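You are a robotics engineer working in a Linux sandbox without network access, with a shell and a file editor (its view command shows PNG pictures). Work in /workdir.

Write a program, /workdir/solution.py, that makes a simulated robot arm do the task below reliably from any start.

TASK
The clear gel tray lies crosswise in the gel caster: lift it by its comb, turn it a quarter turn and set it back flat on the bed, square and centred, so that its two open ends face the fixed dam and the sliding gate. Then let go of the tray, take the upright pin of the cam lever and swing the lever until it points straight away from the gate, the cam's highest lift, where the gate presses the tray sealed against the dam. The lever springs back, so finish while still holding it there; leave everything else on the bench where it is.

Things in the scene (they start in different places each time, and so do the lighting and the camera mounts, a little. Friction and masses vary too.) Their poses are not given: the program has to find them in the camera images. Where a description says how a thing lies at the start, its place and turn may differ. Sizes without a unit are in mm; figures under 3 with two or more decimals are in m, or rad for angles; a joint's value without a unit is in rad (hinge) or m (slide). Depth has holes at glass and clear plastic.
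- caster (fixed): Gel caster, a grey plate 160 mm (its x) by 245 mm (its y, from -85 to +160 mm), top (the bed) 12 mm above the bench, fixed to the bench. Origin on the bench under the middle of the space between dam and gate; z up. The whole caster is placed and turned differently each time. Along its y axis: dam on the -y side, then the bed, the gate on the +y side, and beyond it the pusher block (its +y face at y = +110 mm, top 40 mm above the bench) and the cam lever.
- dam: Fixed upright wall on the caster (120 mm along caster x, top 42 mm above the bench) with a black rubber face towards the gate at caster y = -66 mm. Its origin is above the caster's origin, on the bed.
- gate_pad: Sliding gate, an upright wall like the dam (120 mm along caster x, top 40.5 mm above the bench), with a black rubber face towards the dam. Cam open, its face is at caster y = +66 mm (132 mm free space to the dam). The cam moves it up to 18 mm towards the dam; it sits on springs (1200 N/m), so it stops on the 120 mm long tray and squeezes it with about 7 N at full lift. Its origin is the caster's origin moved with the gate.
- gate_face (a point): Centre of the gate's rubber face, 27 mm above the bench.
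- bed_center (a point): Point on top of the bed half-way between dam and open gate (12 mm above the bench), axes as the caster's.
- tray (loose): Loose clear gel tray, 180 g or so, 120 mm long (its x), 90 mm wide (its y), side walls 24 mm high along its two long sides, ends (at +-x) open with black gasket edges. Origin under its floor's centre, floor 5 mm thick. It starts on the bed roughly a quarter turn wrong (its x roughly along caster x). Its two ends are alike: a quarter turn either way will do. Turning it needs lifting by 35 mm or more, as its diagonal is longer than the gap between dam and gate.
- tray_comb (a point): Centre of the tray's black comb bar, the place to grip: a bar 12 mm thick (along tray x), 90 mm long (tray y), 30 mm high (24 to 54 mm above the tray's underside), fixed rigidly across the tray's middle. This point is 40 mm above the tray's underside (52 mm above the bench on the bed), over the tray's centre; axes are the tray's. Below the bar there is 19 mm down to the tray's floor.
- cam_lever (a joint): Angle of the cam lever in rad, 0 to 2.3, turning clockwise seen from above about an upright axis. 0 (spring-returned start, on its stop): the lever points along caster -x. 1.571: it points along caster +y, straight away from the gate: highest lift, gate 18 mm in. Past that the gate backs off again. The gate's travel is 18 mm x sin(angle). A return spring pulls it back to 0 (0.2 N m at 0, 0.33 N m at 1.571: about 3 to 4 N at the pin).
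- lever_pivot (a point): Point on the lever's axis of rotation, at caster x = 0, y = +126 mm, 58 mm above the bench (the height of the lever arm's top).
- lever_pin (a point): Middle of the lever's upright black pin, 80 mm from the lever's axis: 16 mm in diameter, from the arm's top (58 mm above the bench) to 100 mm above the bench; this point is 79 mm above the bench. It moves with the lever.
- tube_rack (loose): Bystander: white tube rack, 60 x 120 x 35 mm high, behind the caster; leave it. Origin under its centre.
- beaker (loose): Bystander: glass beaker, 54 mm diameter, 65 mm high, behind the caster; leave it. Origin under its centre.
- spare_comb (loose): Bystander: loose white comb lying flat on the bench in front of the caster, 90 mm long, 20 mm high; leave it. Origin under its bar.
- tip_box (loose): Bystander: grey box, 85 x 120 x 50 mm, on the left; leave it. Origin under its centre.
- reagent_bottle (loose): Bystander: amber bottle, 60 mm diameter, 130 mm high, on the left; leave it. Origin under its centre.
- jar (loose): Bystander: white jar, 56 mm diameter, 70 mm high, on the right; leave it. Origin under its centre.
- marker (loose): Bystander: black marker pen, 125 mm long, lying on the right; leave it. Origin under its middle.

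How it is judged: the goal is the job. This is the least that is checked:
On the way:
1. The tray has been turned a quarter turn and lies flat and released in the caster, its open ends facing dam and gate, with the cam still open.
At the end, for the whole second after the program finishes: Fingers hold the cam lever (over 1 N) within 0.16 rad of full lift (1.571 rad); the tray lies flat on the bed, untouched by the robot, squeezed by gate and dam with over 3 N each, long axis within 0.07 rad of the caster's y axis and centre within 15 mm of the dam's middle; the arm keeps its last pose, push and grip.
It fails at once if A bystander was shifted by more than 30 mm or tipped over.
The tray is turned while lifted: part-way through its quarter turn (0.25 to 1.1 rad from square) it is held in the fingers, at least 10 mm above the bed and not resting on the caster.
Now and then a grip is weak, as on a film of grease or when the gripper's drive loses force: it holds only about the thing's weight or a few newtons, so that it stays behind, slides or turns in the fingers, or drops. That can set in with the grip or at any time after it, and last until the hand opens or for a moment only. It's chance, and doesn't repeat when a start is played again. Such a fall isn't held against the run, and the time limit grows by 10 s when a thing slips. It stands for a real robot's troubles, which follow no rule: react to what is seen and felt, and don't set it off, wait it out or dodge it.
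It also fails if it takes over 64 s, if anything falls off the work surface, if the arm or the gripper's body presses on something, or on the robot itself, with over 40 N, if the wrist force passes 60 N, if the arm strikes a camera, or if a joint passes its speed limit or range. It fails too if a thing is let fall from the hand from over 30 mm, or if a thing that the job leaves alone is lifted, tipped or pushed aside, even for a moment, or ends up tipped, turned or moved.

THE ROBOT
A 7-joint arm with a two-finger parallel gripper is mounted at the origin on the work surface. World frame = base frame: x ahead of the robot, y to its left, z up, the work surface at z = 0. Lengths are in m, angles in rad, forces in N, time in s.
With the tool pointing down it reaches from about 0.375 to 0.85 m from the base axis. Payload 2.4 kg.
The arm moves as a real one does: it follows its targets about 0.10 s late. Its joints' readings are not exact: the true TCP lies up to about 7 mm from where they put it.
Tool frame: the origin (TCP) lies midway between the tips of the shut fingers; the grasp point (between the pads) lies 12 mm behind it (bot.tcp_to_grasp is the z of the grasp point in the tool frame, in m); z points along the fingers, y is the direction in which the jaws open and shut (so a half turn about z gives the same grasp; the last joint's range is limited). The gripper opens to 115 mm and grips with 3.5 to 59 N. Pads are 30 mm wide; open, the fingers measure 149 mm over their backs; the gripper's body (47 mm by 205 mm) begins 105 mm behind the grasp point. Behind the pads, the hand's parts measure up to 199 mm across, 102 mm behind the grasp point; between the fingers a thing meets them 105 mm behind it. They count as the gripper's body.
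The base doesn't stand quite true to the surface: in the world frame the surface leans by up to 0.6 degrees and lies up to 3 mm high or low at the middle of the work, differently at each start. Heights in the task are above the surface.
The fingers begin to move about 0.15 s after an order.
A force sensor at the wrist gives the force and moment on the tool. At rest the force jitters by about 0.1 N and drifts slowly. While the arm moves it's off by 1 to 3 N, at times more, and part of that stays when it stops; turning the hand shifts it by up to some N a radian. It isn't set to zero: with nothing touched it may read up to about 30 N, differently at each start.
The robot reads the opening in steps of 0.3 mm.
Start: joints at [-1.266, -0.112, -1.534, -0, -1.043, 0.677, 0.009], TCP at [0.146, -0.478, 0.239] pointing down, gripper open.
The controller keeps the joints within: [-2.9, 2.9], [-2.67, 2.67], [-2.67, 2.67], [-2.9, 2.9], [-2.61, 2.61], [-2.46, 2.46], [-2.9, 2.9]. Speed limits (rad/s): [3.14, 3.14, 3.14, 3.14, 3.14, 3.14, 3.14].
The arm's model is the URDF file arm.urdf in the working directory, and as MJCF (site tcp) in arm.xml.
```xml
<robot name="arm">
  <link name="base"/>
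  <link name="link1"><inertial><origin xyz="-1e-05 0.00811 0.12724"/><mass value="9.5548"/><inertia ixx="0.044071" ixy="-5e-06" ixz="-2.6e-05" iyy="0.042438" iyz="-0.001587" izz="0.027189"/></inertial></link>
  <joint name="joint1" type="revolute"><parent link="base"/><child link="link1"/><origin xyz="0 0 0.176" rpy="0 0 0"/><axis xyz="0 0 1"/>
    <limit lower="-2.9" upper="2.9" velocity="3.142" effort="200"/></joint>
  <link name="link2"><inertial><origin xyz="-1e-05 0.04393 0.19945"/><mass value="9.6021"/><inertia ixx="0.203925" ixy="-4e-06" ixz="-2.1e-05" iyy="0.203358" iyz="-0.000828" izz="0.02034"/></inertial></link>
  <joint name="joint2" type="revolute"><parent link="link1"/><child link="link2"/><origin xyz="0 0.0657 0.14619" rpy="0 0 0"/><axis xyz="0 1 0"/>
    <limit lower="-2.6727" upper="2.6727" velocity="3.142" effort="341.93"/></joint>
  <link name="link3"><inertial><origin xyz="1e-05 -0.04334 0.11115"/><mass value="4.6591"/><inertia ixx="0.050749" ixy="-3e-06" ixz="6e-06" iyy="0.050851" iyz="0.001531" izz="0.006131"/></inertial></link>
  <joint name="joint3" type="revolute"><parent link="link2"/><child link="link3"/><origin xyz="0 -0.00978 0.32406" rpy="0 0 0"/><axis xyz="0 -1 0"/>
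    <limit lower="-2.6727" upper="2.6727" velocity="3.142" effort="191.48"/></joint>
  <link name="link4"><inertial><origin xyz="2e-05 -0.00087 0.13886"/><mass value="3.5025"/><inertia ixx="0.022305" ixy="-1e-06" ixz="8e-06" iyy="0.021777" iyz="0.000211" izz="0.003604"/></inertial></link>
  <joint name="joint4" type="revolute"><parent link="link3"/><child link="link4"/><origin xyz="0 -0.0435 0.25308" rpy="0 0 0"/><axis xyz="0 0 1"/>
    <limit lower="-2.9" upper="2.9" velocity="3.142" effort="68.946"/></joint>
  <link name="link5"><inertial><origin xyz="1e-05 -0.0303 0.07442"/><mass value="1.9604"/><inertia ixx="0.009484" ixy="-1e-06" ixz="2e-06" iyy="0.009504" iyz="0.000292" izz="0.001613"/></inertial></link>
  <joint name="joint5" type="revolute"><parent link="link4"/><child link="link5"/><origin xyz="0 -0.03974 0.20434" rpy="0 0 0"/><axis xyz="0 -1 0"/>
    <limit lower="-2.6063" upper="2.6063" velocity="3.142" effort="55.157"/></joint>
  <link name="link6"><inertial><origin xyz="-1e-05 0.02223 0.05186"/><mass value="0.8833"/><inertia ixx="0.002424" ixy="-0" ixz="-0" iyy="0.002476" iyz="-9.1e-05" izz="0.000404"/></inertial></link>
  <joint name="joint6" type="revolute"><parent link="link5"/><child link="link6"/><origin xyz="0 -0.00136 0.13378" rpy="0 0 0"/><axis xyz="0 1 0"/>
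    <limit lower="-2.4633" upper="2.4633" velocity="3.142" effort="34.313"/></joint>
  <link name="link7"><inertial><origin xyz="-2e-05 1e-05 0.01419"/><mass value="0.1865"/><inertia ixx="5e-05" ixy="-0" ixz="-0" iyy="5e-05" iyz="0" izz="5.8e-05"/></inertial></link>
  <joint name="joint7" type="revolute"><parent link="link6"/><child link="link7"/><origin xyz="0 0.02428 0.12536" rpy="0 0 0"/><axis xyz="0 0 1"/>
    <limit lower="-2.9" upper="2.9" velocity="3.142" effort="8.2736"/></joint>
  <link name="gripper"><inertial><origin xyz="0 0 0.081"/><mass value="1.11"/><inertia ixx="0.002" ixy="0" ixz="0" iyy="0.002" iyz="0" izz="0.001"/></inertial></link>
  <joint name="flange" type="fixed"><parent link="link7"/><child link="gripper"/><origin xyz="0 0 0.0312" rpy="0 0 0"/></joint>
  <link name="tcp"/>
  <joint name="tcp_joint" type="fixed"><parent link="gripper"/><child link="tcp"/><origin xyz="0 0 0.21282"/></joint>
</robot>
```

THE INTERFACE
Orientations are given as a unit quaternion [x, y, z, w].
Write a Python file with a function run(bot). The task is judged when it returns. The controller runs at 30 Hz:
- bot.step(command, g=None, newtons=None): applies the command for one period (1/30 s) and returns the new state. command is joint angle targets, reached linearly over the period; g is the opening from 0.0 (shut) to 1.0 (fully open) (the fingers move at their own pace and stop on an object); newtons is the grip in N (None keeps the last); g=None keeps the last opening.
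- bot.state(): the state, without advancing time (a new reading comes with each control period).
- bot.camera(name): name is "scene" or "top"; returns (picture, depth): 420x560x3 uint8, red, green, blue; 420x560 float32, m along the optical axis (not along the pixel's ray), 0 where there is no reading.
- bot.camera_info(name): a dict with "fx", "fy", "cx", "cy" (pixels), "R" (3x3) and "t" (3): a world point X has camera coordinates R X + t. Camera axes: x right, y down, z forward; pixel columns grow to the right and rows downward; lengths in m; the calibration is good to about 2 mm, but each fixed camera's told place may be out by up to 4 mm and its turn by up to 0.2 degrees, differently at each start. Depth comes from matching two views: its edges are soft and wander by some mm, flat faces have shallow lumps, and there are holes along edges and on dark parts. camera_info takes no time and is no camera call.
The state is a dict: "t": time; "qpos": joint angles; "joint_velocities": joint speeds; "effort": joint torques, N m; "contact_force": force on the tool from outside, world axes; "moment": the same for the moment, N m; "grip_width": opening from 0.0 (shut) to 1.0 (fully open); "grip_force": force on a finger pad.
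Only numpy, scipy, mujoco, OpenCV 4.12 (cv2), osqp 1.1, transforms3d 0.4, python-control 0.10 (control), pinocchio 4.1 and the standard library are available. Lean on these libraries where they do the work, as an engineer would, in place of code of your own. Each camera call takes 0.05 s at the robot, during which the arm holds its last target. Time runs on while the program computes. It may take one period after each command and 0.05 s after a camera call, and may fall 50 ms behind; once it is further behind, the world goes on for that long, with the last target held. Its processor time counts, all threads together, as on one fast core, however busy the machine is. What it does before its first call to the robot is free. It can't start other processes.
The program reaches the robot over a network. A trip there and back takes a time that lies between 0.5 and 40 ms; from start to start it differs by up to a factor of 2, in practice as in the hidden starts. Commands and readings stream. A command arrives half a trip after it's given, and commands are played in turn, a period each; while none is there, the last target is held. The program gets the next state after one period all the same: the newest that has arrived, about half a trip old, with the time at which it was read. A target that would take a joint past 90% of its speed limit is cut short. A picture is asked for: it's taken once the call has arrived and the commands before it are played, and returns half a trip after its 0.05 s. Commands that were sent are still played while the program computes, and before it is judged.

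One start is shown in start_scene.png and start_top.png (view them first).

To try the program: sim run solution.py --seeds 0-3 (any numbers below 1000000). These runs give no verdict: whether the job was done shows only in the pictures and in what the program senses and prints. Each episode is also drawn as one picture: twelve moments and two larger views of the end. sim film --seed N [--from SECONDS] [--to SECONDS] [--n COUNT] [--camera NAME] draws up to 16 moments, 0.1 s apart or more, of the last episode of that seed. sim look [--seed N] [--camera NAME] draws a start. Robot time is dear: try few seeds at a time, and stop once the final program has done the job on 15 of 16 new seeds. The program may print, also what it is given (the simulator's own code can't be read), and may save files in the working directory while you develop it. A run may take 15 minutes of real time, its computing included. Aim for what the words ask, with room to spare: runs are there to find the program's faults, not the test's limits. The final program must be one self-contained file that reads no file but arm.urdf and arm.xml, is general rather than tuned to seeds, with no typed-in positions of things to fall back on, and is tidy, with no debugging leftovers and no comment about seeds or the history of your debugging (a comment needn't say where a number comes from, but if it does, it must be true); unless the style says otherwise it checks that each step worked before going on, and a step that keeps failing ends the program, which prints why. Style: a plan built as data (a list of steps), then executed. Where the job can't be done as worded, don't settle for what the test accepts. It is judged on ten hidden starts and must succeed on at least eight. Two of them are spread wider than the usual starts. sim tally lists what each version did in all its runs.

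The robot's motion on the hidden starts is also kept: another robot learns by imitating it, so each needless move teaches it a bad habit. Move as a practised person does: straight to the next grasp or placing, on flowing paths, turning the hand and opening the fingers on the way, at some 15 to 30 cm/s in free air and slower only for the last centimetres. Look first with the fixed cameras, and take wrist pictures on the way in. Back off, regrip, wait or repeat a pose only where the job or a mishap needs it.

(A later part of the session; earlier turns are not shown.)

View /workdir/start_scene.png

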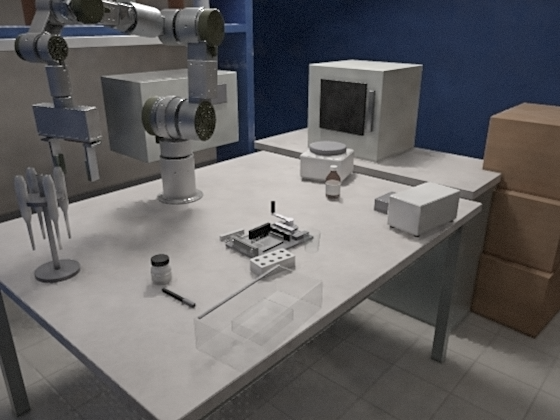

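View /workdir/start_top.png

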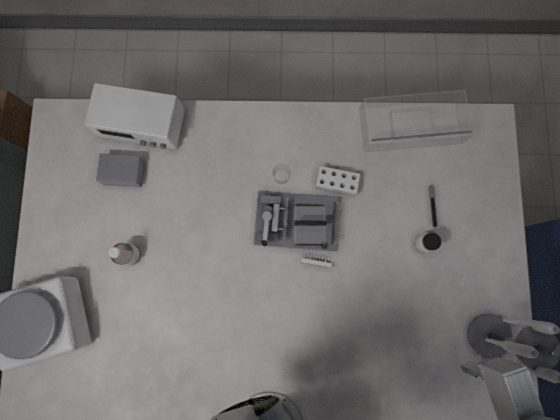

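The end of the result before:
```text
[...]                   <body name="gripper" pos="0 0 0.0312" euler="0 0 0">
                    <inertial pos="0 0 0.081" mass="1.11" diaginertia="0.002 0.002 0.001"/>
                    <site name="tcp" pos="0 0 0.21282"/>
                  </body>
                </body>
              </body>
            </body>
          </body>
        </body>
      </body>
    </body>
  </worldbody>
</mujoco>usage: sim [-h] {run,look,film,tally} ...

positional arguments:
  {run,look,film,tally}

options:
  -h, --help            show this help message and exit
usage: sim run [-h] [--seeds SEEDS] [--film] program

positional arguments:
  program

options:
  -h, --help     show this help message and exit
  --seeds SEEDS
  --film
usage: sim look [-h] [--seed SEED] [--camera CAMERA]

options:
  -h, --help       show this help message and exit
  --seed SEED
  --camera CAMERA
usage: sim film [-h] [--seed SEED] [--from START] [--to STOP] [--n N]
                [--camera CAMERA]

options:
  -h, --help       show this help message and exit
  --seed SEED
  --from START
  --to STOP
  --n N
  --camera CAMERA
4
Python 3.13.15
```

```bash
cd /workdir; mkdir -p data; cat > grab.py <<'E'
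import numpy as np, pickle, time, os
def run(bot):
    d={'state':bot.state(),'g':bot.tcp_to_grasp}
    for c in ('top','scene'):
        d[c]=[bot.camera(c) for _ in range(4)]
        d[c+'_info']=bot.camera_info(c)
    n=len(os.listdir('data'))
    pickle.dump(d,open(f'data/{n}.pkl','wb'))
    print(n,d['state'],d['g'],d['top_info'],d['scene_info'],bot.state()['t'], [a for a in dir(bot) if a[0]!='_'])
E
sim run grab.py --seeds 0-7; ls data pics
```

```text
seed 0: ran (2.02 s)
  peaks (forces smoothed over 0.04 s; joint_speed as a share of its limit): {'wrist_N': 0.14, 'joint_speed': 0.0}
  printed:
    1 {'t': 0.0, 'qpos': array([-1.26622419e+00, -1.06385581e-01, -1.53372475e+00,  1.41849585e-03,
           -1.04565968e+00,  6.76815636e-01,  8.81464270e-03]), 'joint_velocities': array([-0.0042828 , -0.00033543, -0.00071328, -0.00146461,  0.00229223,
            0.00352254,  0.00059278]), 'effort': array([-1.01235692e-01, -3.39073962e+01,  4.84270613e+01, -1.73053215e+00,
            2.81902781e+00,  8.43459687e-02,  4.00637707e-03]), 'contact_force': array([  7.08664205,  13.90096572, -23.30200627]), 'moment': array([ 0.46259011, -0.46990415, -0.14079325]), 'grip_force': 0.0, 'grip_width': 0.9988553590010405} -0.0115 {'fx': 412.6821214389439, 'fy': 412.6821214389439, 'cx': 281.6933830047146, 'cy': 211.58727281578402, 'R': array([[-0.00588187, -0.99997616, -0.00361793],
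           [-0.98490523,  0.00641905, -0.17297536],
           [ 0.17299446,  0.0025459 , -0.98491951]]), 't': array([-0.03629151,  0.59667723,  1.11550851])} {'fx': 481.0250317577462, 'fy': 481.0250317577462, 'cx': 284.02832359071226, 'cy': 211.15178528803298, 'R': array([[ 0.74728051,  0.66448513,  0.00559985],
           [ 0.27083655, -0.29686601, -0.91570636],
           [-0.60681085,  0.68580616, -0.40180904]]), 't': array([-0.41931569, -0.0981626 ,  1.941741  ])} 0.7 ['MotionError', 'camera', 'camera_info', 'state', 'step', 'tcp_to_grasp']
seed 1: ran (1.94 s)
  peaks (forces smoothed over 0.04 s; joint_speed as a share of its limit): {'wrist_N': 1.09, 'joint_speed': 0.01}
  printed:
    0 {'t': 0.0, 'qpos': array([-1.26628375e+00, -1.06637583e-01, -1.54431554e+00,  1.32774749e-03,
           -1.04541794e+00,  6.76732221e-01,  8.79752431e-03]), 'joint_velocities': array([-0.00514393,  0.02016946, -0.02405862,  0.00562499, -0.00974313,
            0.00647395,  0.00127347]), 'effort': array([ 2.48294927e-01, -3.37341517e+01,  3.90287621e+01, -1.66286017e+00,
            2.67674978e+00,  1.27440750e-01,  3.97872721e-03]), 'contact_force': array([  2.14756244, -13.05224659,  -6.0033426 ]), 'moment': array([-0.15989159, -0.01537544, -0.03354976]), 'grip_force': 0.0, 'grip_width': 0.9988553590010405} -0.0115 {'fx': 412.6821214389439, 'fy': 412.6821214389439, 'cx': 281.6933830047146, 'cy': 211.58727281578402, 'R': array([[-0.02028386, -0.99979355, -0.00119011],
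           [-0.98485161,  0.02018572, -0.17222034],
           [ 0.1722088 , -0.00232121, -0.98505773]]), 't': array([-0.01676004,  0.59391807,  1.13871469])} {'fx': 481.0250317577462, 'fy': 481.0250317577462, 'cx': 284.02832359071226, 'cy': 211.15178528803298, 'R': array([[ 7.53255332e-01,  6.57728098e-01, -3.92342242e-04],
           [ 2.48720332e-01, -2.85396137e-01, -9.25574006e-01],
           [-6.08888003e-01,  6.97095972e-01, -3.78566513e-01]]), 't': array([-0.42415882, -0.08892987,  1.94491695])} 0.625 ['MotionError', 'camera', 'camera_info', 'state', 'step', 'tcp_to_grasp']
seed 2: ran (2.02 s)
  peaks (forces smoothed over 0.04 s; joint_speed as a share of its limit): {'wrist_N': 0.16, 'joint_speed': 0.0}
  printed:
    3 {'t': 0.0, 'qpos': array([-1.26618424e+00, -1.06384626e-01, -1.53373075e+00,  1.42970604e-03,
           -1.04567024e+00,  6.76847786e-01,  8.80419499e-03]), 'joint_velocities': array([ 0.00015279,  0.00153668,  0.0030769 , -0.00354588,  0.00266784,
            0.00096039,  0.00054436]), 'effort': array([-1.84818503e-01, -3.38644550e+01,  4.84232547e+01, -1.74598066e+00,
            2.82496043e+00,  8.23510631e-02, -5.44464419e-04]), 'contact_force': array([ -0.52734268,  -5.1381125 , -19.94394   ]), 'moment': array([-0.0141739 ,  0.29873455, -0.07736586]), 'grip_force': 0.0, 'grip_width': 0.9988553590010405} -0.0115 {'fx': 412.6821214389439, 'fy': 412.6821214389439, 'cx': 281.6933830047146, 'cy': 211.58727281578402, 'R': array([[ 0.0122617 , -0.99969895,  0.02125241],
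           [-0.98414362, -0.01582661, -0.17666591],
           [ 0.17694908, -0.0187492 , -0.98404141]]), 't': array([-0.04863617,  0.59593997,  1.13806446])} {'fx': 481.0250317577462, 'fy': 481.0250317577462, 'cx': 284.02832359071226, 'cy': 211.15178528803298, 'R': array([[ 0.74572675,  0.66595077, -0.02002969],
           [ 0.2525698 , -0.31038948, -0.91644251],
           [-0.6165226 ,  0.6783568 , -0.39966479]]), 't': array([-0.41477192, -0.10220571,  1.94820134])} 0.7 ['MotionError', 'camera', 'camera_info', 'state', 'step', 'tcp_to_grasp']
seed 3: ran (1.93 s)
  peaks (forces smoothed over 0.04 s; joint_speed as a share of its limit): {'wrist_N': 0.16, 'joint_speed': 0.0}
  printed:
    2 {'t': 0.0, 'qpos': array([-1.26615497e+00, -1.06326385e-01, -1.53373918e+00,  1.46634318e-03,
           -1.04561068e+00,  6.76809422e-01,  8.80691829e-03]), 'joint_velocities': array([-0.00146904,  0.00201511,  0.00107723, -0.00298173,  0.00090932,
           -0.00143163,  0.00029671]), 'effort': array([-3.29896395e-01, -3.42291633e+01,  4.84132234e+01, -1.79646594e+00,
            2.78045839e+00,  1.02717528e-01,  4.81492817e-03]), 'contact_force': array([ 6.50054248, -0.14541226,  0.37409954]), 'moment': array([-7.68506683e-05, -8.38387509e-02, -5.77679927e-02]), 'grip_force': 0.0, 'grip_width': 0.9988553590010405} -0.0115 {'fx': 412.6821214389439, 'fy': 412.6821214389439, 'cx': 281.6933830047146, 'cy': 211.58727281578402, 'R': array([[ 0.02319937, -0.99967517, -0.01055242],
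           [-0.98737593, -0.02125708, -0.15696149],
           [ 0.15668619,  0.01406061, -0.98754835]]), 't': array([-0.02513307,  0.57628789,  1.14602028])} {'fx': 481.0250317577462, 'fy': 481.0250317577462, 'cx': 284.02832359071226, 'cy': 211.15178528803298, 'R': array([[ 0.7448784 ,  0.66718922,  0.00383558],
           [ 0.27530297, -0.30211322, -0.91265321],
           [-0.6077536 ,  0.68087161, -0.40871678]]), 't': array([-0.41382951, -0.12222802,  1.95454894])} 0.6167 ['MotionError', 'camera', 'camera_info', 'state', 'step', 'tcp_to_grasp']
seed 4: ran (1.96 s)
  peaks (forces smoothed over 0.04 s; joint_speed as a share of its limit): {'wrist_N': 1.1, 'joint_speed': 0.01}
  printed:
    7 {'t': 0.0, 'qpos': array([-1.26627124e+00, -1.06619393e-01, -1.54431099e+00,  1.35188773e-03,
           -1.04540409e+00,  6.76718971e-01,  8.78784210e-03]), 'joint_velocities': array([-0.00326074,  0.01937042, -0.02807963,  0.00378664, -0.0091047 ,
            0.0049053 ,  0.0005344 ]), 'effort': array([ 2.14442179e-01, -3.38504581e+01,  3.90180400e+01, -1.68097743e+00,
            2.65832210e+00,  1.37078877e-01, -1.69049549e-03]), 'contact_force': array([-16.04312004,  -1.23331231,  -4.91517064]), 'moment': array([-0.00173527,  0.53201808, -0.10487357]), 'grip_force': 0.0, 'grip_width': 0.9988553590010405} -0.0115 {'fx': 412.6821214389439, 'fy': 412.6821214389439, 'cx': 281.6933830047146, 'cy': 211.58727281578402, 'R': array([[ 0.0143234 , -0.99980367, -0.01369175],
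           [-0.98386599, -0.01165024, -0.17852729],
           [ 0.17833273,  0.01602796, -0.98383969]]), 't': array([-0.02537014,  0.6003473 ,  1.14014762])} {'fx': 481.0250317577462, 'fy': 481.0250317577462, 'cx': 284.02832359071226, 'cy': 211.15178528803298, 'R': array([[ 0.74080596,  0.6714584 , -0.01871225],
           [ 0.24773796, -0.29900541, -0.92153224],
           [-0.62436563,  0.67804084, -0.38785072]]), 't': array([-0.41256438, -0.06975305,  1.94531735])} 0.6417 ['MotionError', 'camera', 'camera_info', 'state', 'step', 'tcp_to_grasp']
seed 5: ran (1.94 s)
  peaks (forces smoothed over 0.04 s; joint_speed as a share of its limit): {'wrist_N': 1.1, 'joint_speed': 0.01}
  printed:
    4 {'t': 0.0, 'qpos': array([-1.26617615e+00, -1.06705010e-01, -1.54432168e+00,  1.37645114e-03,
           -1.04537918e+00,  6.76747352e-01,  8.78611770e-03]), 'joint_velocities': array([-0.00415424,  0.01806143, -0.02634149,  0.00344573, -0.00862384,
            0.00101421, -0.00175962]), 'effort': array([-1.60201072e-01, -3.33812703e+01,  3.90514595e+01, -1.74491469e+00,
            2.73670658e+00,  1.05565091e-01,  5.92131627e-03]), 'contact_force': array([  3.29765458, -16.3927616 ,  -3.16310483]), 'moment': array([-0.92191645, -0.28403129,  0.51981891]), 'grip_force': 0.0, 'grip_width': 0.9988553590010405} -0.0115 {'fx': 412.6821214389439, 'fy': 412.6821214389439, 'cx': 281.6933830047146, 'cy': 211.58727281578402, 'R': array([[-0.01464692, -0.99986227,  0.00780481],
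           [-0.98574526,  0.01313083, -0.16773155],
           [ 0.16760596, -0.01015031, -0.98580181]]), 't': array([-0.02904186,  0.58732944,  1.12898681])} {'fx': 481.0250317577462, 'fy': 481.0250317577462, 'cx': 284.02832359071226, 'cy': 211.15178528803298, 'R': array([[ 0.74767279,  0.66362407,  0.02425897],
           [ 0.27460942, -0.27571504, -0.92117907],
           [-0.60462804,  0.69540227, -0.38838206]]), 't': array([-0.42669943, -0.10036257,  1.94681067])} 0.625 ['MotionError', 'camera', 'camera_info', 'state', 'step', 'tcp_to_grasp']
seed 6: ran (2.01 s)
  peaks (forces smoothed over 0.04 s; joint_speed as a share of its limit): {'wrist_N': 1.08, 'joint_speed': 0.01}
  printed:
    5 {'t': 0.0, 'qpos': array([-1.26627300e+00, -1.06664147e-01, -1.54431656e+00,  1.33967746e-03,
           -1.04544121e+00,  6.76745448e-01,  8.79955465e-03]), 'joint_velocities': array([-0.00245127,  0.01908238, -0.02779565,  0.00406861, -0.00953542,
            0.00427447,  0.00049873]), 'effort': array([ 1.73973787e-01, -3.36309819e+01,  3.90328910e+01, -1.67924827e+00,
            2.68245681e+00,  1.23043772e-01,  1.15372422e-03]), 'contact_force': array([-7.37207856, 18.40970742,  2.07252037]), 'moment': array([0.52983541, 0.15371541, 0.51957688]), 'grip_force': 0.0, 'grip_width': 0.9988553590010405} -0.0115 {'fx': 412.6821214389439, 'fy': 412.6821214389439, 'cx': 281.6933830047146, 'cy': 211.58727281578402, 'R': array([[ 0.0096091 , -0.99995255, -0.00160212],
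           [-0.98876881, -0.00926264, -0.14916579],
           [ 0.14914388,  0.00301748, -0.9888109 ]]), 't': array([-0.04557725,  0.60184451,  1.13997412])} {'fx': 481.0250317577462, 'fy': 481.0250317577462, 'cx': 284.02832359071226, 'cy': 211.15178528803298, 'R': array([[ 7.50873562e-01,  6.60445894e-01,  3.39264224e-04],
           [ 2.59355281e-01, -2.94393475e-01, -9.19819178e-01],
           [-6.07390922e-01,  6.90755892e-01, -3.92342408e-01]]), 't': array([-0.4258672 , -0.08745766,  1.94601486])} 0.6917 ['MotionError', 'camera', 'camera_info', 'state', 'step', 'tcp_to_grasp']
seed 7: ran (2.02 s)
  peaks (forces smoothed over 0.04 s; joint_speed as a share of its limit): {'wrist_N': 0.14, 'joint_speed': 0.0}
  printed:
    6 {'t': 0.0, 'qpos': array([-1.26617432e+00, -1.06386375e-01, -1.53373716e+00,  1.42997944e-03,
           -1.04566077e+00,  6.76830402e-01,  8.80041179e-03]), 'joint_velocities': array([-0.00157705,  0.00098758,  0.00339227, -0.00266545,  0.00148511,
           -0.00076068, -0.00056216]), 'effort': array([-2.83571651e-01, -3.38546134e+01,  4.84200030e+01, -1.76267365e+00,
            2.82415796e+00,  7.68383860e-02,  4.44927140e-03]), 'contact_force': array([  3.8515167 , -12.94609568,   1.46689688]), 'moment': array([-0.28710396, -0.06925616,  0.12267541]), 'grip_force': 0.0, 'grip_width': 0.9988553590010405} -0.0115 {'fx': 412.6821214389439, 'fy': 412.6821214389439, 'cx': 281.6933830047146, 'cy': 211.58727281578402, 'R': array([[ 0.02770118, -0.99941277, -0.02016834],
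           [-0.98156248, -0.0233781 , -0.18970654],
           [ 0.18912364,  0.02505158, -0.98163367]]), 't': array([-0.03033984,  0.5929985 ,  1.11356011])} {'fx': 481.0250317577462, 'fy': 481.0250317577462, 'cx': 284.02832359071226, 'cy': 211.15178528803298, 'R': array([[ 0.76201629,  0.6472905 , -0.01860588],
           [ 0.23653188, -0.30497197, -0.92252087],
           [-0.60281327,  0.69857505, -0.38549845]]), 't': array([-0.42429043, -0.08677537,  1.93096296])} 0.7 ['MotionError', 'camera', 'camera_info', 'state', 'step', 'tcp_to_grasp']
8 run
data:
0.pkl
1.pkl
2.pkl
3.pkl
4.pkl
5.pkl
6.pkl
7.pkl

pics:
```

```bash
cd /workdir; cat > viz.py <<'E'
import numpy as np, pickle, cv2, sys
def cloud(dep,I):
    v,u=np.mgrid[:420,:560]
    P=np.dstack([(u-I['cx'])/I['fx']*dep,(v-I['cy'])/I['fy']*dep,dep])
    return (P-I['t'])@I['R']
def proj(X,I):
    c=X@I['R'].T+I['t']; return np.stack([c[...,0]/c[...,2]*I['fx']+I['cx'],c[...,1]/c[...,2]*I['fy']+I['cy']],-1)
if __name__=='__main__':
  for cam in('top','scene'):
    rows=[]
    for n in range(8):
        d=pickle.load(open(f'data/{n}.pkl','rb'));I=d[cam+'_info']
        im,dep=d[cam][0]
        u,v=proj(np.array([.57,-.02,.03]),I).astype(int)
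        W=cloud(dep,I)
        z=cv2.applyColorMap(np.clip((W[...,2]+.01)/.11*255,0,255).astype(np.uint8),cv2.COLORMAP_TURBO); z[dep==0]=0
        s=np.s_[v-55:v+55,u-70:u+70]
        rows.append(np.hstack([cv2.resize(a[s],None,fx=3.5,fy=3.5,interpolation=i) for a,i in((im[...,::-1],cv2.INTER_CUBIC),(z,0))]))
    cv2.imwrite(f'v_{cam}.png',np.vstack([np.hstack(rows[i:i+2]) for i in range(0,8,2)]))
E
python viz.py
```

View /workdir/v_top.png

View /workdir/v_scene.png

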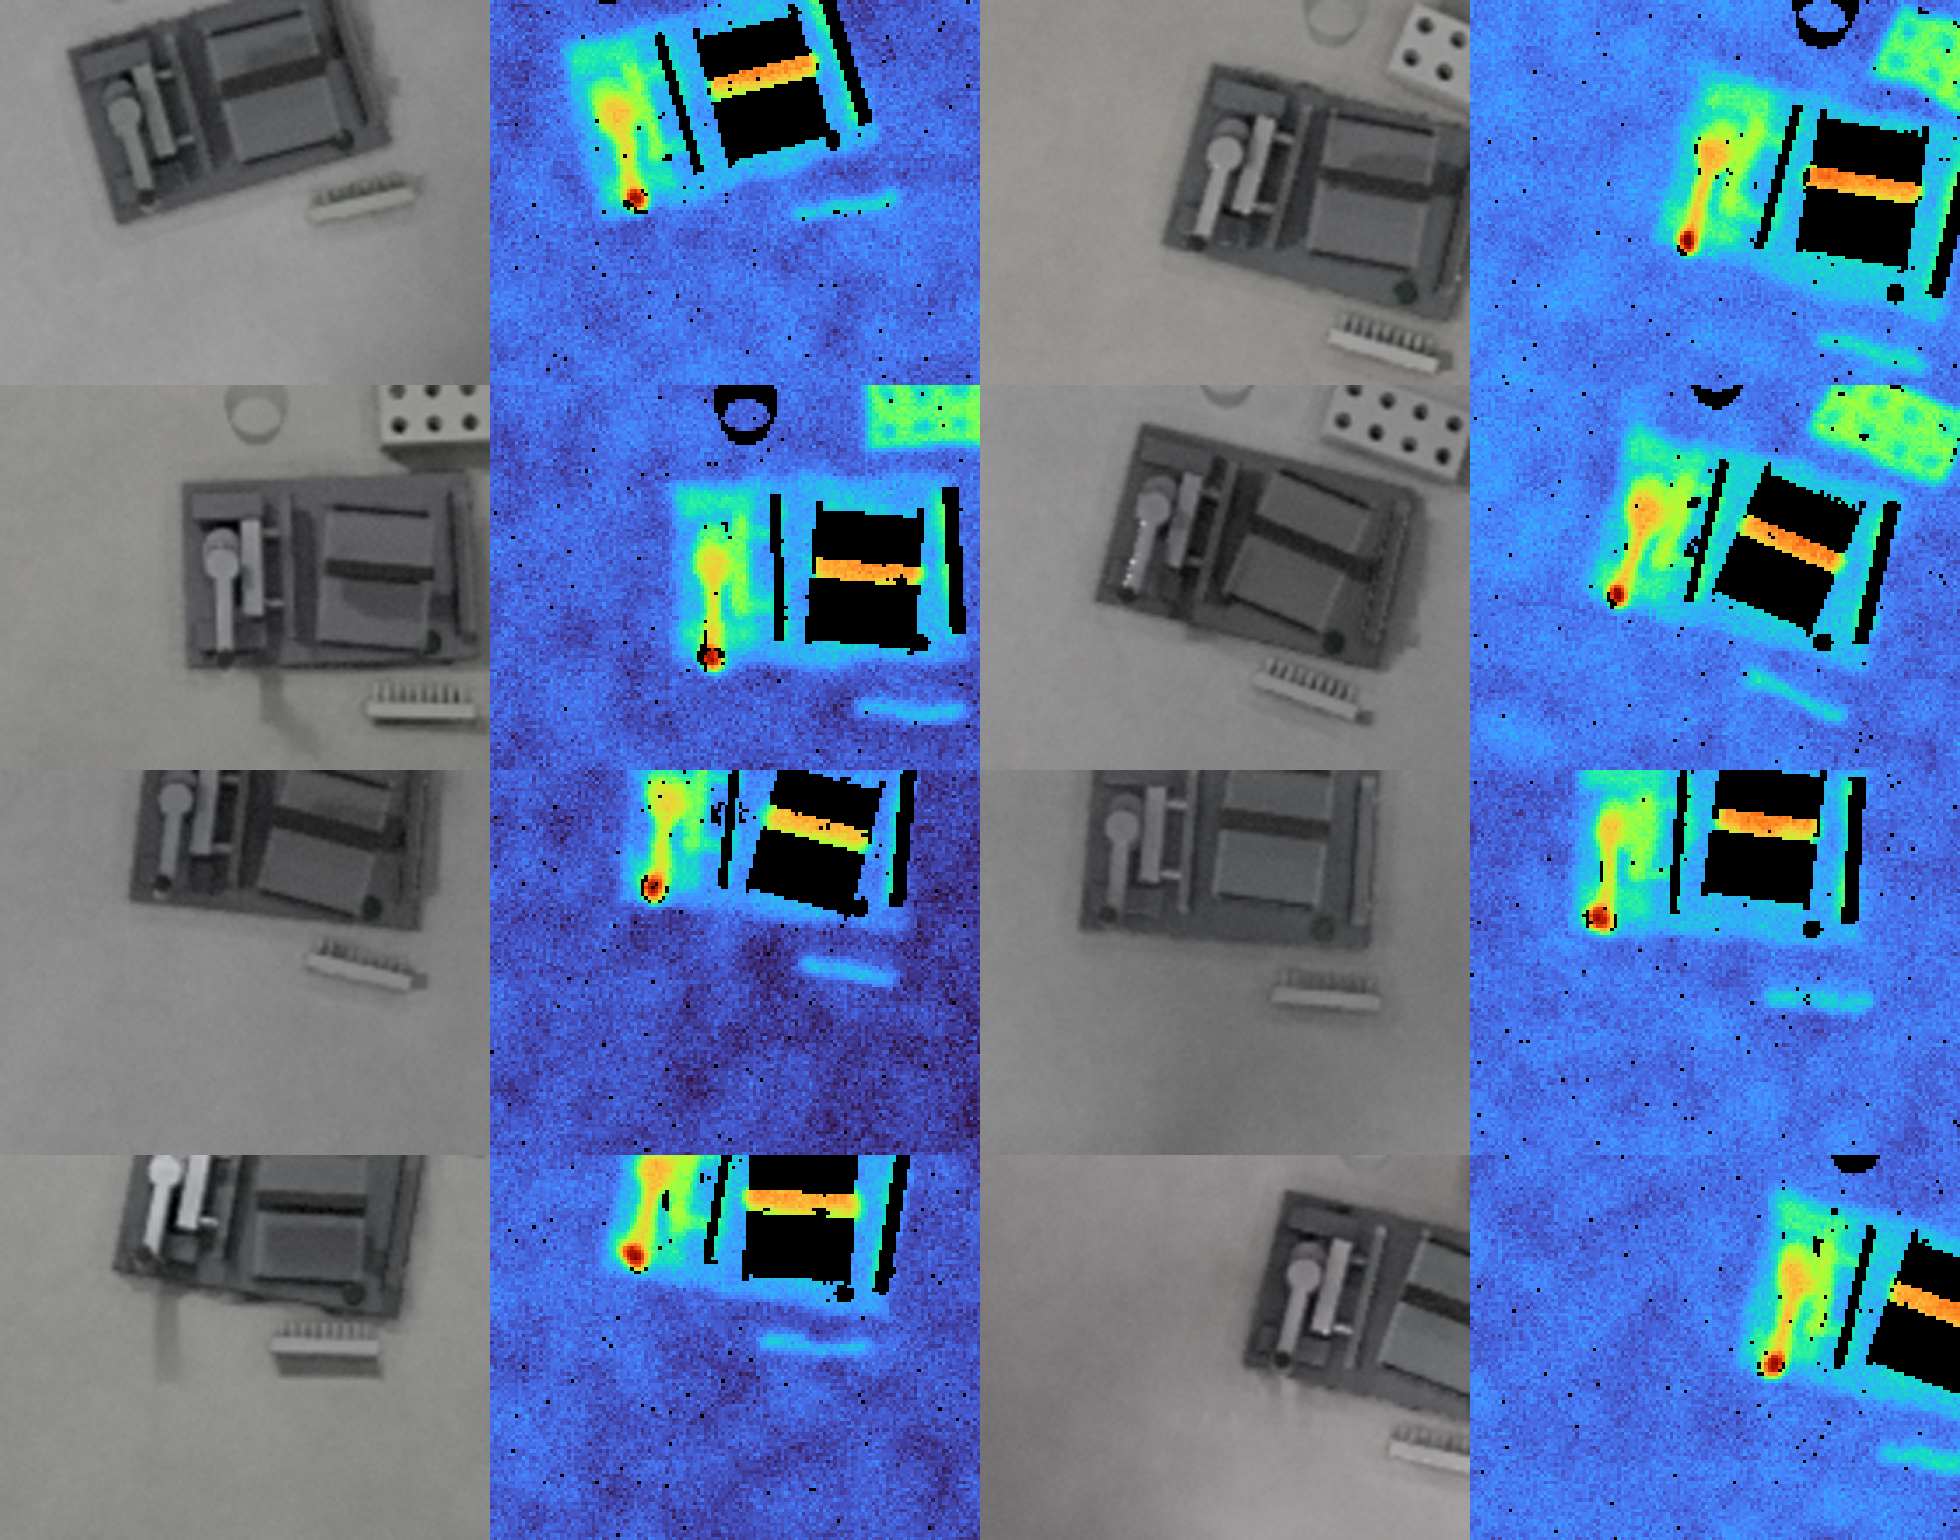

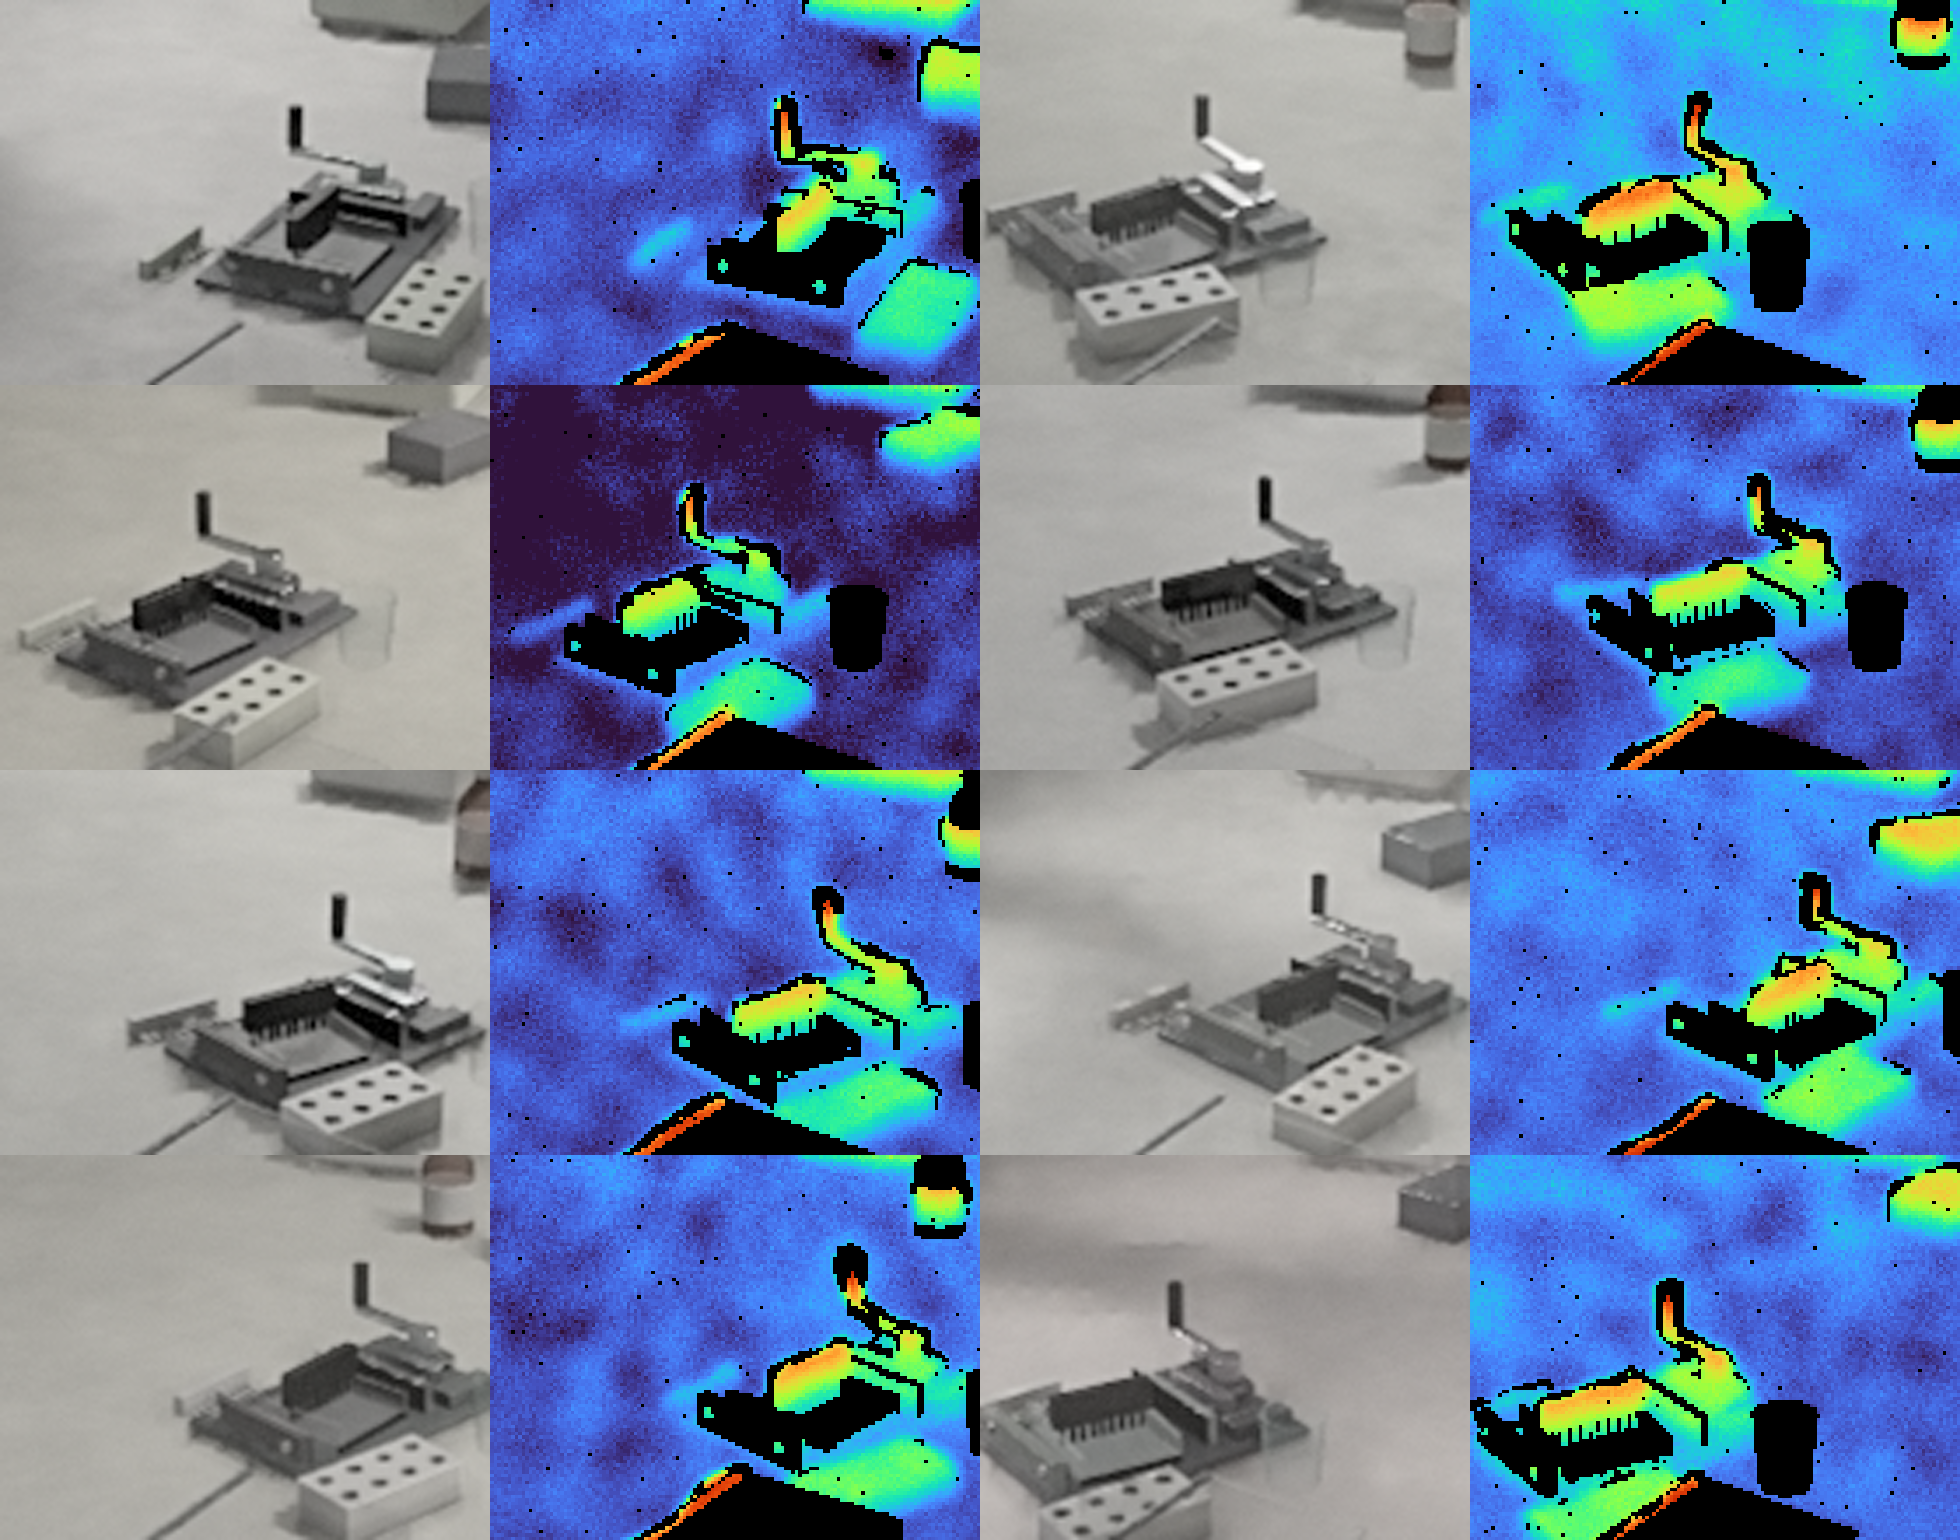

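```bash
cd /workdir; cat > p1.py <<'E'
import numpy as np, pickle, cv2, sys,time
from viz import *
from scipy.ndimage import map_coordinates as mc
from scipy.optimize import least_squares
def plane(W,ok):
    m=ok&(W[...,0]>.3)&(W[...,0]<.85)&(abs(W[...,1])<.4)&(abs(W[...,2])<.03)
    P=W[m][::5];A=np.c_[P[:,:2],np.ones(len(P))];k=np.ones(len(P),bool)
    for tol in(.008,.005,.004,.004):
        c=np.linalg.lstsq(A[k],P[k,2],rcond=None)[0];k=abs(A@c-P[:,2])<tol
    return c
def place(p,L,c):
    L=np.asarray(L,float);cs,sn=np.cos(p[2]),np.sin(p[2])
    x=p[0]+cs*L[...,0]-sn*L[...,1];y=p[1]+sn*L[...,0]+cs*L[...,1]
    return np.stack([x,y,L[...,2]+c[0]*x+c[1]*y+c[2]],-1)
def coarse(W,ok,c):
    r=.004;h=W[...,2]-(W[...,0]*c[0]+W[...,1]*c[1]+c[2])
    i=np.round((W[...,0]-.15)/r).astype(int);j=np.round((W[...,1]+.55)/r).astype(int)
    m=ok&(i>=0)&(i<220)&(j>=0)&(j<275)&(h>-.02)
    H=np.zeros((220,275),np.float32);np.maximum.at(H,(i[m],j[m]),np.clip(h[m],0,.11))
    g=np.mgrid[-50:51,-50:51]*r;best=(9e9,)
    for a in np.radians(np.arange(-180,180,5)):
        x=np.cos(a)*g[0]+np.sin(a)*g[1];y=-np.sin(a)*g[0]+np.cos(a)*g[1]+.0375
        T=np.zeros_like(x);pl=(abs(x)<.08)&(y>-.085)&(y<.16);T[pl]=.012
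        T[(abs(x)<.07)&(y>.09)&(y<.15)]=.025
        T[(abs(x)<.04)&(y>.098)&(y<.11)]=.04
        T[(x>-.08)&(x<.015)&(abs(y-.126)<.009)]=.058
        T[np.hypot(x+.08,y-.126)<.008]=.1
        M=(abs(x)<.1)&(y>-.1)&(y<.18)&~((abs(x)<.075)&(y<.08)&(y>-.085))
        T[(abs(x)<.015)&(abs(y)<.04)]=.03;M|=(abs(x)<.015)&(abs(y)<.04)
        R=cv2.matchTemplate(H,T.astype(np.float32),cv2.TM_SQDIFF,mask=M.astype(np.float32))/M.sum()
        v,_,(jj,ii),_=cv2.minMaxLoc(R)
        if v<best[0]:best=(v,.15+(ii+50)*r+.0375*np.sin(a),-.55+(jj+50)*r-.0375*np.cos(a),a)
    return best
def refine(p,gray,I,c):
    cam=-I['R'].T@I['t']
    C=np.array([[-.08,-.085],[.08,-.085],[.08,.16],[-.08,.16]])
    for rng in(.014,.007,.004):
        L=[];N=[]
        for k in range(4):
            a,b=C[k],C[(k+1)%4];n=np.array([(b-a)[1],-(b-a)[0],0]);n/=np.linalg.norm(n)
            m=place(p,[*(a+b)/2,0],c);nw=place(p,np.array([*(a+b)/2,0])+n,c)-m
            z=0.012 if nw[:2]@(cam-m)[:2]<0 else 0.
            for s in np.linspace(.05,.95,int(np.linalg.norm(b-a)/.004)):L.append([*(a+s*(b-a)),z]);N.append(n)
        L=np.array(L);N=np.array(N);s=np.arange(-rng,rng+1e-6,.0004)
        def smp(o):
            uv=proj(place(p,L[:,None]+N[:,None]*(s+o)[None,:,None],c),I);return mc(gray,[uv[...,1],uv[...,0]],order=1)
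        G=smp(.002)-smp(-.002);off=s[G.argmax(1)]
        A=np.c_[N[:,:2],L[:,0]*N[:,1]-L[:,1]*N[:,0]]
        d=least_squares(lambda d:A@d-off,np.zeros(3),loss='cauchy',f_scale=.001,x_scale=[1,1,10]).x
        p=np.array([*place(p,[d[0],d[1],0],c)[:2],p[2]+d[2]])
    res=off-A@d
    return p,[round(np.median(res[N@n>.9])*1e3,1) for n in([1,0,0],[-1,0,0],[0,1,0],[0,-1,0])]
if __name__=='__main__':
    out=[];ps=[]
    for n in range(8):
        d=pickle.load(open(f'data/{n}.pkl','rb'));I=d['top_info'];im,dep=d['top'][0]
        W=cloud(dep,I);c=plane(W,dep>0);t=time.time();b=coarse(W,dep>0,c);t=time.time()-t
        p,r=refine(np.array(b[1:]),im.mean(2),I,c);ps.append((p,c))
        I2=d['scene_info'];im2,dep2=d['scene'][0];c2=plane(cloud(dep2,I2),dep2>0)
        print(n,c.round(4),c2.round(4),np.round(b,4),p.round(4),r,round(t,2), 'temporal',np.std((dep-d['top'][1][1])[(dep>0)&(d['top'][1][1]>0)&(dep<1.3)]))
        g=np.mgrid[.1:-.1:-.0005,.18:-.1:-.0005]
        uv=proj(place(p,np.dstack([g[0],g[1],g[0]*0+.03]),c),I).astype(np.float32)
        a=cv2.remap(im[...,::-1],uv,None,cv2.INTER_CUBIC);a=cv2.convertScaleAbs(a,alpha=1.6)
        h=W[...,2]-(W[...,0]*c[0]+W[...,1]*c[1]+c[2])
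        z=cv2.applyColorMap(np.clip((h+.01)/.11*255,0,255).astype(np.uint8),cv2.COLORMAP_TURBO); z[dep==0]=0
        z=cv2.remap(z,uv,None,0)
        for y in(-.066,.066):
            for q in(a,z):q[::4,int((.18-y)/.0005)]=(0,0,255)
        out.append(np.hstack([a,z]))
    cv2.imwrite('v.png',np.vstack([np.hstack(out[i:i+2]) for i in range(0,8,2)]))
    pickle.dump(ps,open('ps.pkl','wb'))
    m=(dep>0)&(W[...,1]<-.3)&(W[...,1]>-.8)&(W[...,0]>.2)&(W[...,2]>.12)&(W[...,2]<.33);print(W[m].min(0),W[m].max(0))
E
python p1.py
```

View /workdir/v.png

```text
0 [-0.0091  0.0018  0.0089] [-0.0056 -0.0017  0.0025] [ 1.000e-04  6.717e-01 -3.820e-02  2.618e-01] [ 0.6709 -0.0402  0.2726] [np.float64(-0.4), np.float64(-0.4), np.float64(0.3), np.float64(2.9)] 0.25 temporal 0.0041783066
1 [0.0003 0.0063 0.0073] [-0.0054  0.0085  0.0145] [ 1.000e-04  5.572e-01 -1.372e-01 -3.491e-01] [ 0.5644 -0.1391 -0.2723] [np.float64(0.8), np.float64(0.4), np.float64(0.5), np.float64(2.7)] 0.25 temporal 0.004081908
2 [ 0.0097  0.0005 -0.0032] [ 0.0104  0.0011 -0.0123] [ 1.000e-04  5.780e-01 -1.275e-01  0.000e+00] [ 0.5822 -0.1247  0.0232] [np.float64(1.3), np.float64(0.3), np.float64(0.3), np.float64(1.7)] 0.25 temporal 0.004216196
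3 [0.0038 0.0069 0.0043] [ 0.0039  0.0088 -0.0017] [ 1.000e-04  5.963e-01 -8.220e-02 -2.618e-01] [ 0.5958 -0.0814 -0.2291] [np.float64(-0.1), np.float64(-0.3), np.float64(1.0), np.float64(1.4)] 0.25 temporal 0.004133912
4 [-0.0005  0.0093 -0.0011] [ 0.0082  0.0066 -0.0031] [ 2.000e-04  6.835e-01 -8.690e-02 -1.745e-01] [ 0.692  -0.0866 -0.1142] [np.float64(-0.4), np.float64(-0.4), np.float64(0.4), np.float64(1.3)] 0.25 temporal 0.0042946204
5 [-0.0062  0.      0.0086] [-0.0051  0.0038  0.008 ] [ 1.000e-04  6.667e-01 -5.540e-02 -8.730e-02] [ 0.6712 -0.0576 -0.061 ] [np.float64(0.2), np.float64(0.1), np.float64(0.1), np.float64(0.3)] 0.25 temporal 0.0042777983
6 [ 0.0088  0.0085 -0.0031] [0.0032 0.0093 0.0007] [ 1.000e-04  6.915e-01 -7.490e-02 -1.745e-01] [ 0.6943 -0.0729 -0.1481] [np.float64(0.6), np.float64(1.1), np.float64(0.2), np.float64(0.4)] 0.25 temporal 0.004152684
7 [-0.0052 -0.0001  0.0086] [-0.0112 -0.0062  0.0115] [ 1.000e-04  5.963e-01 -2.062e-01 -2.618e-01] [ 0.5998 -0.2047 -0.2341] [np.float64(-0.4), np.float64(-0.7), np.float64(-0.1), np.float64(-0.1)] 0.25 temporal 0.0041326126
[ 0.20013693 -0.69595342  0.12100611] [ 0.3103286  -0.42256656  0.32884428]
```

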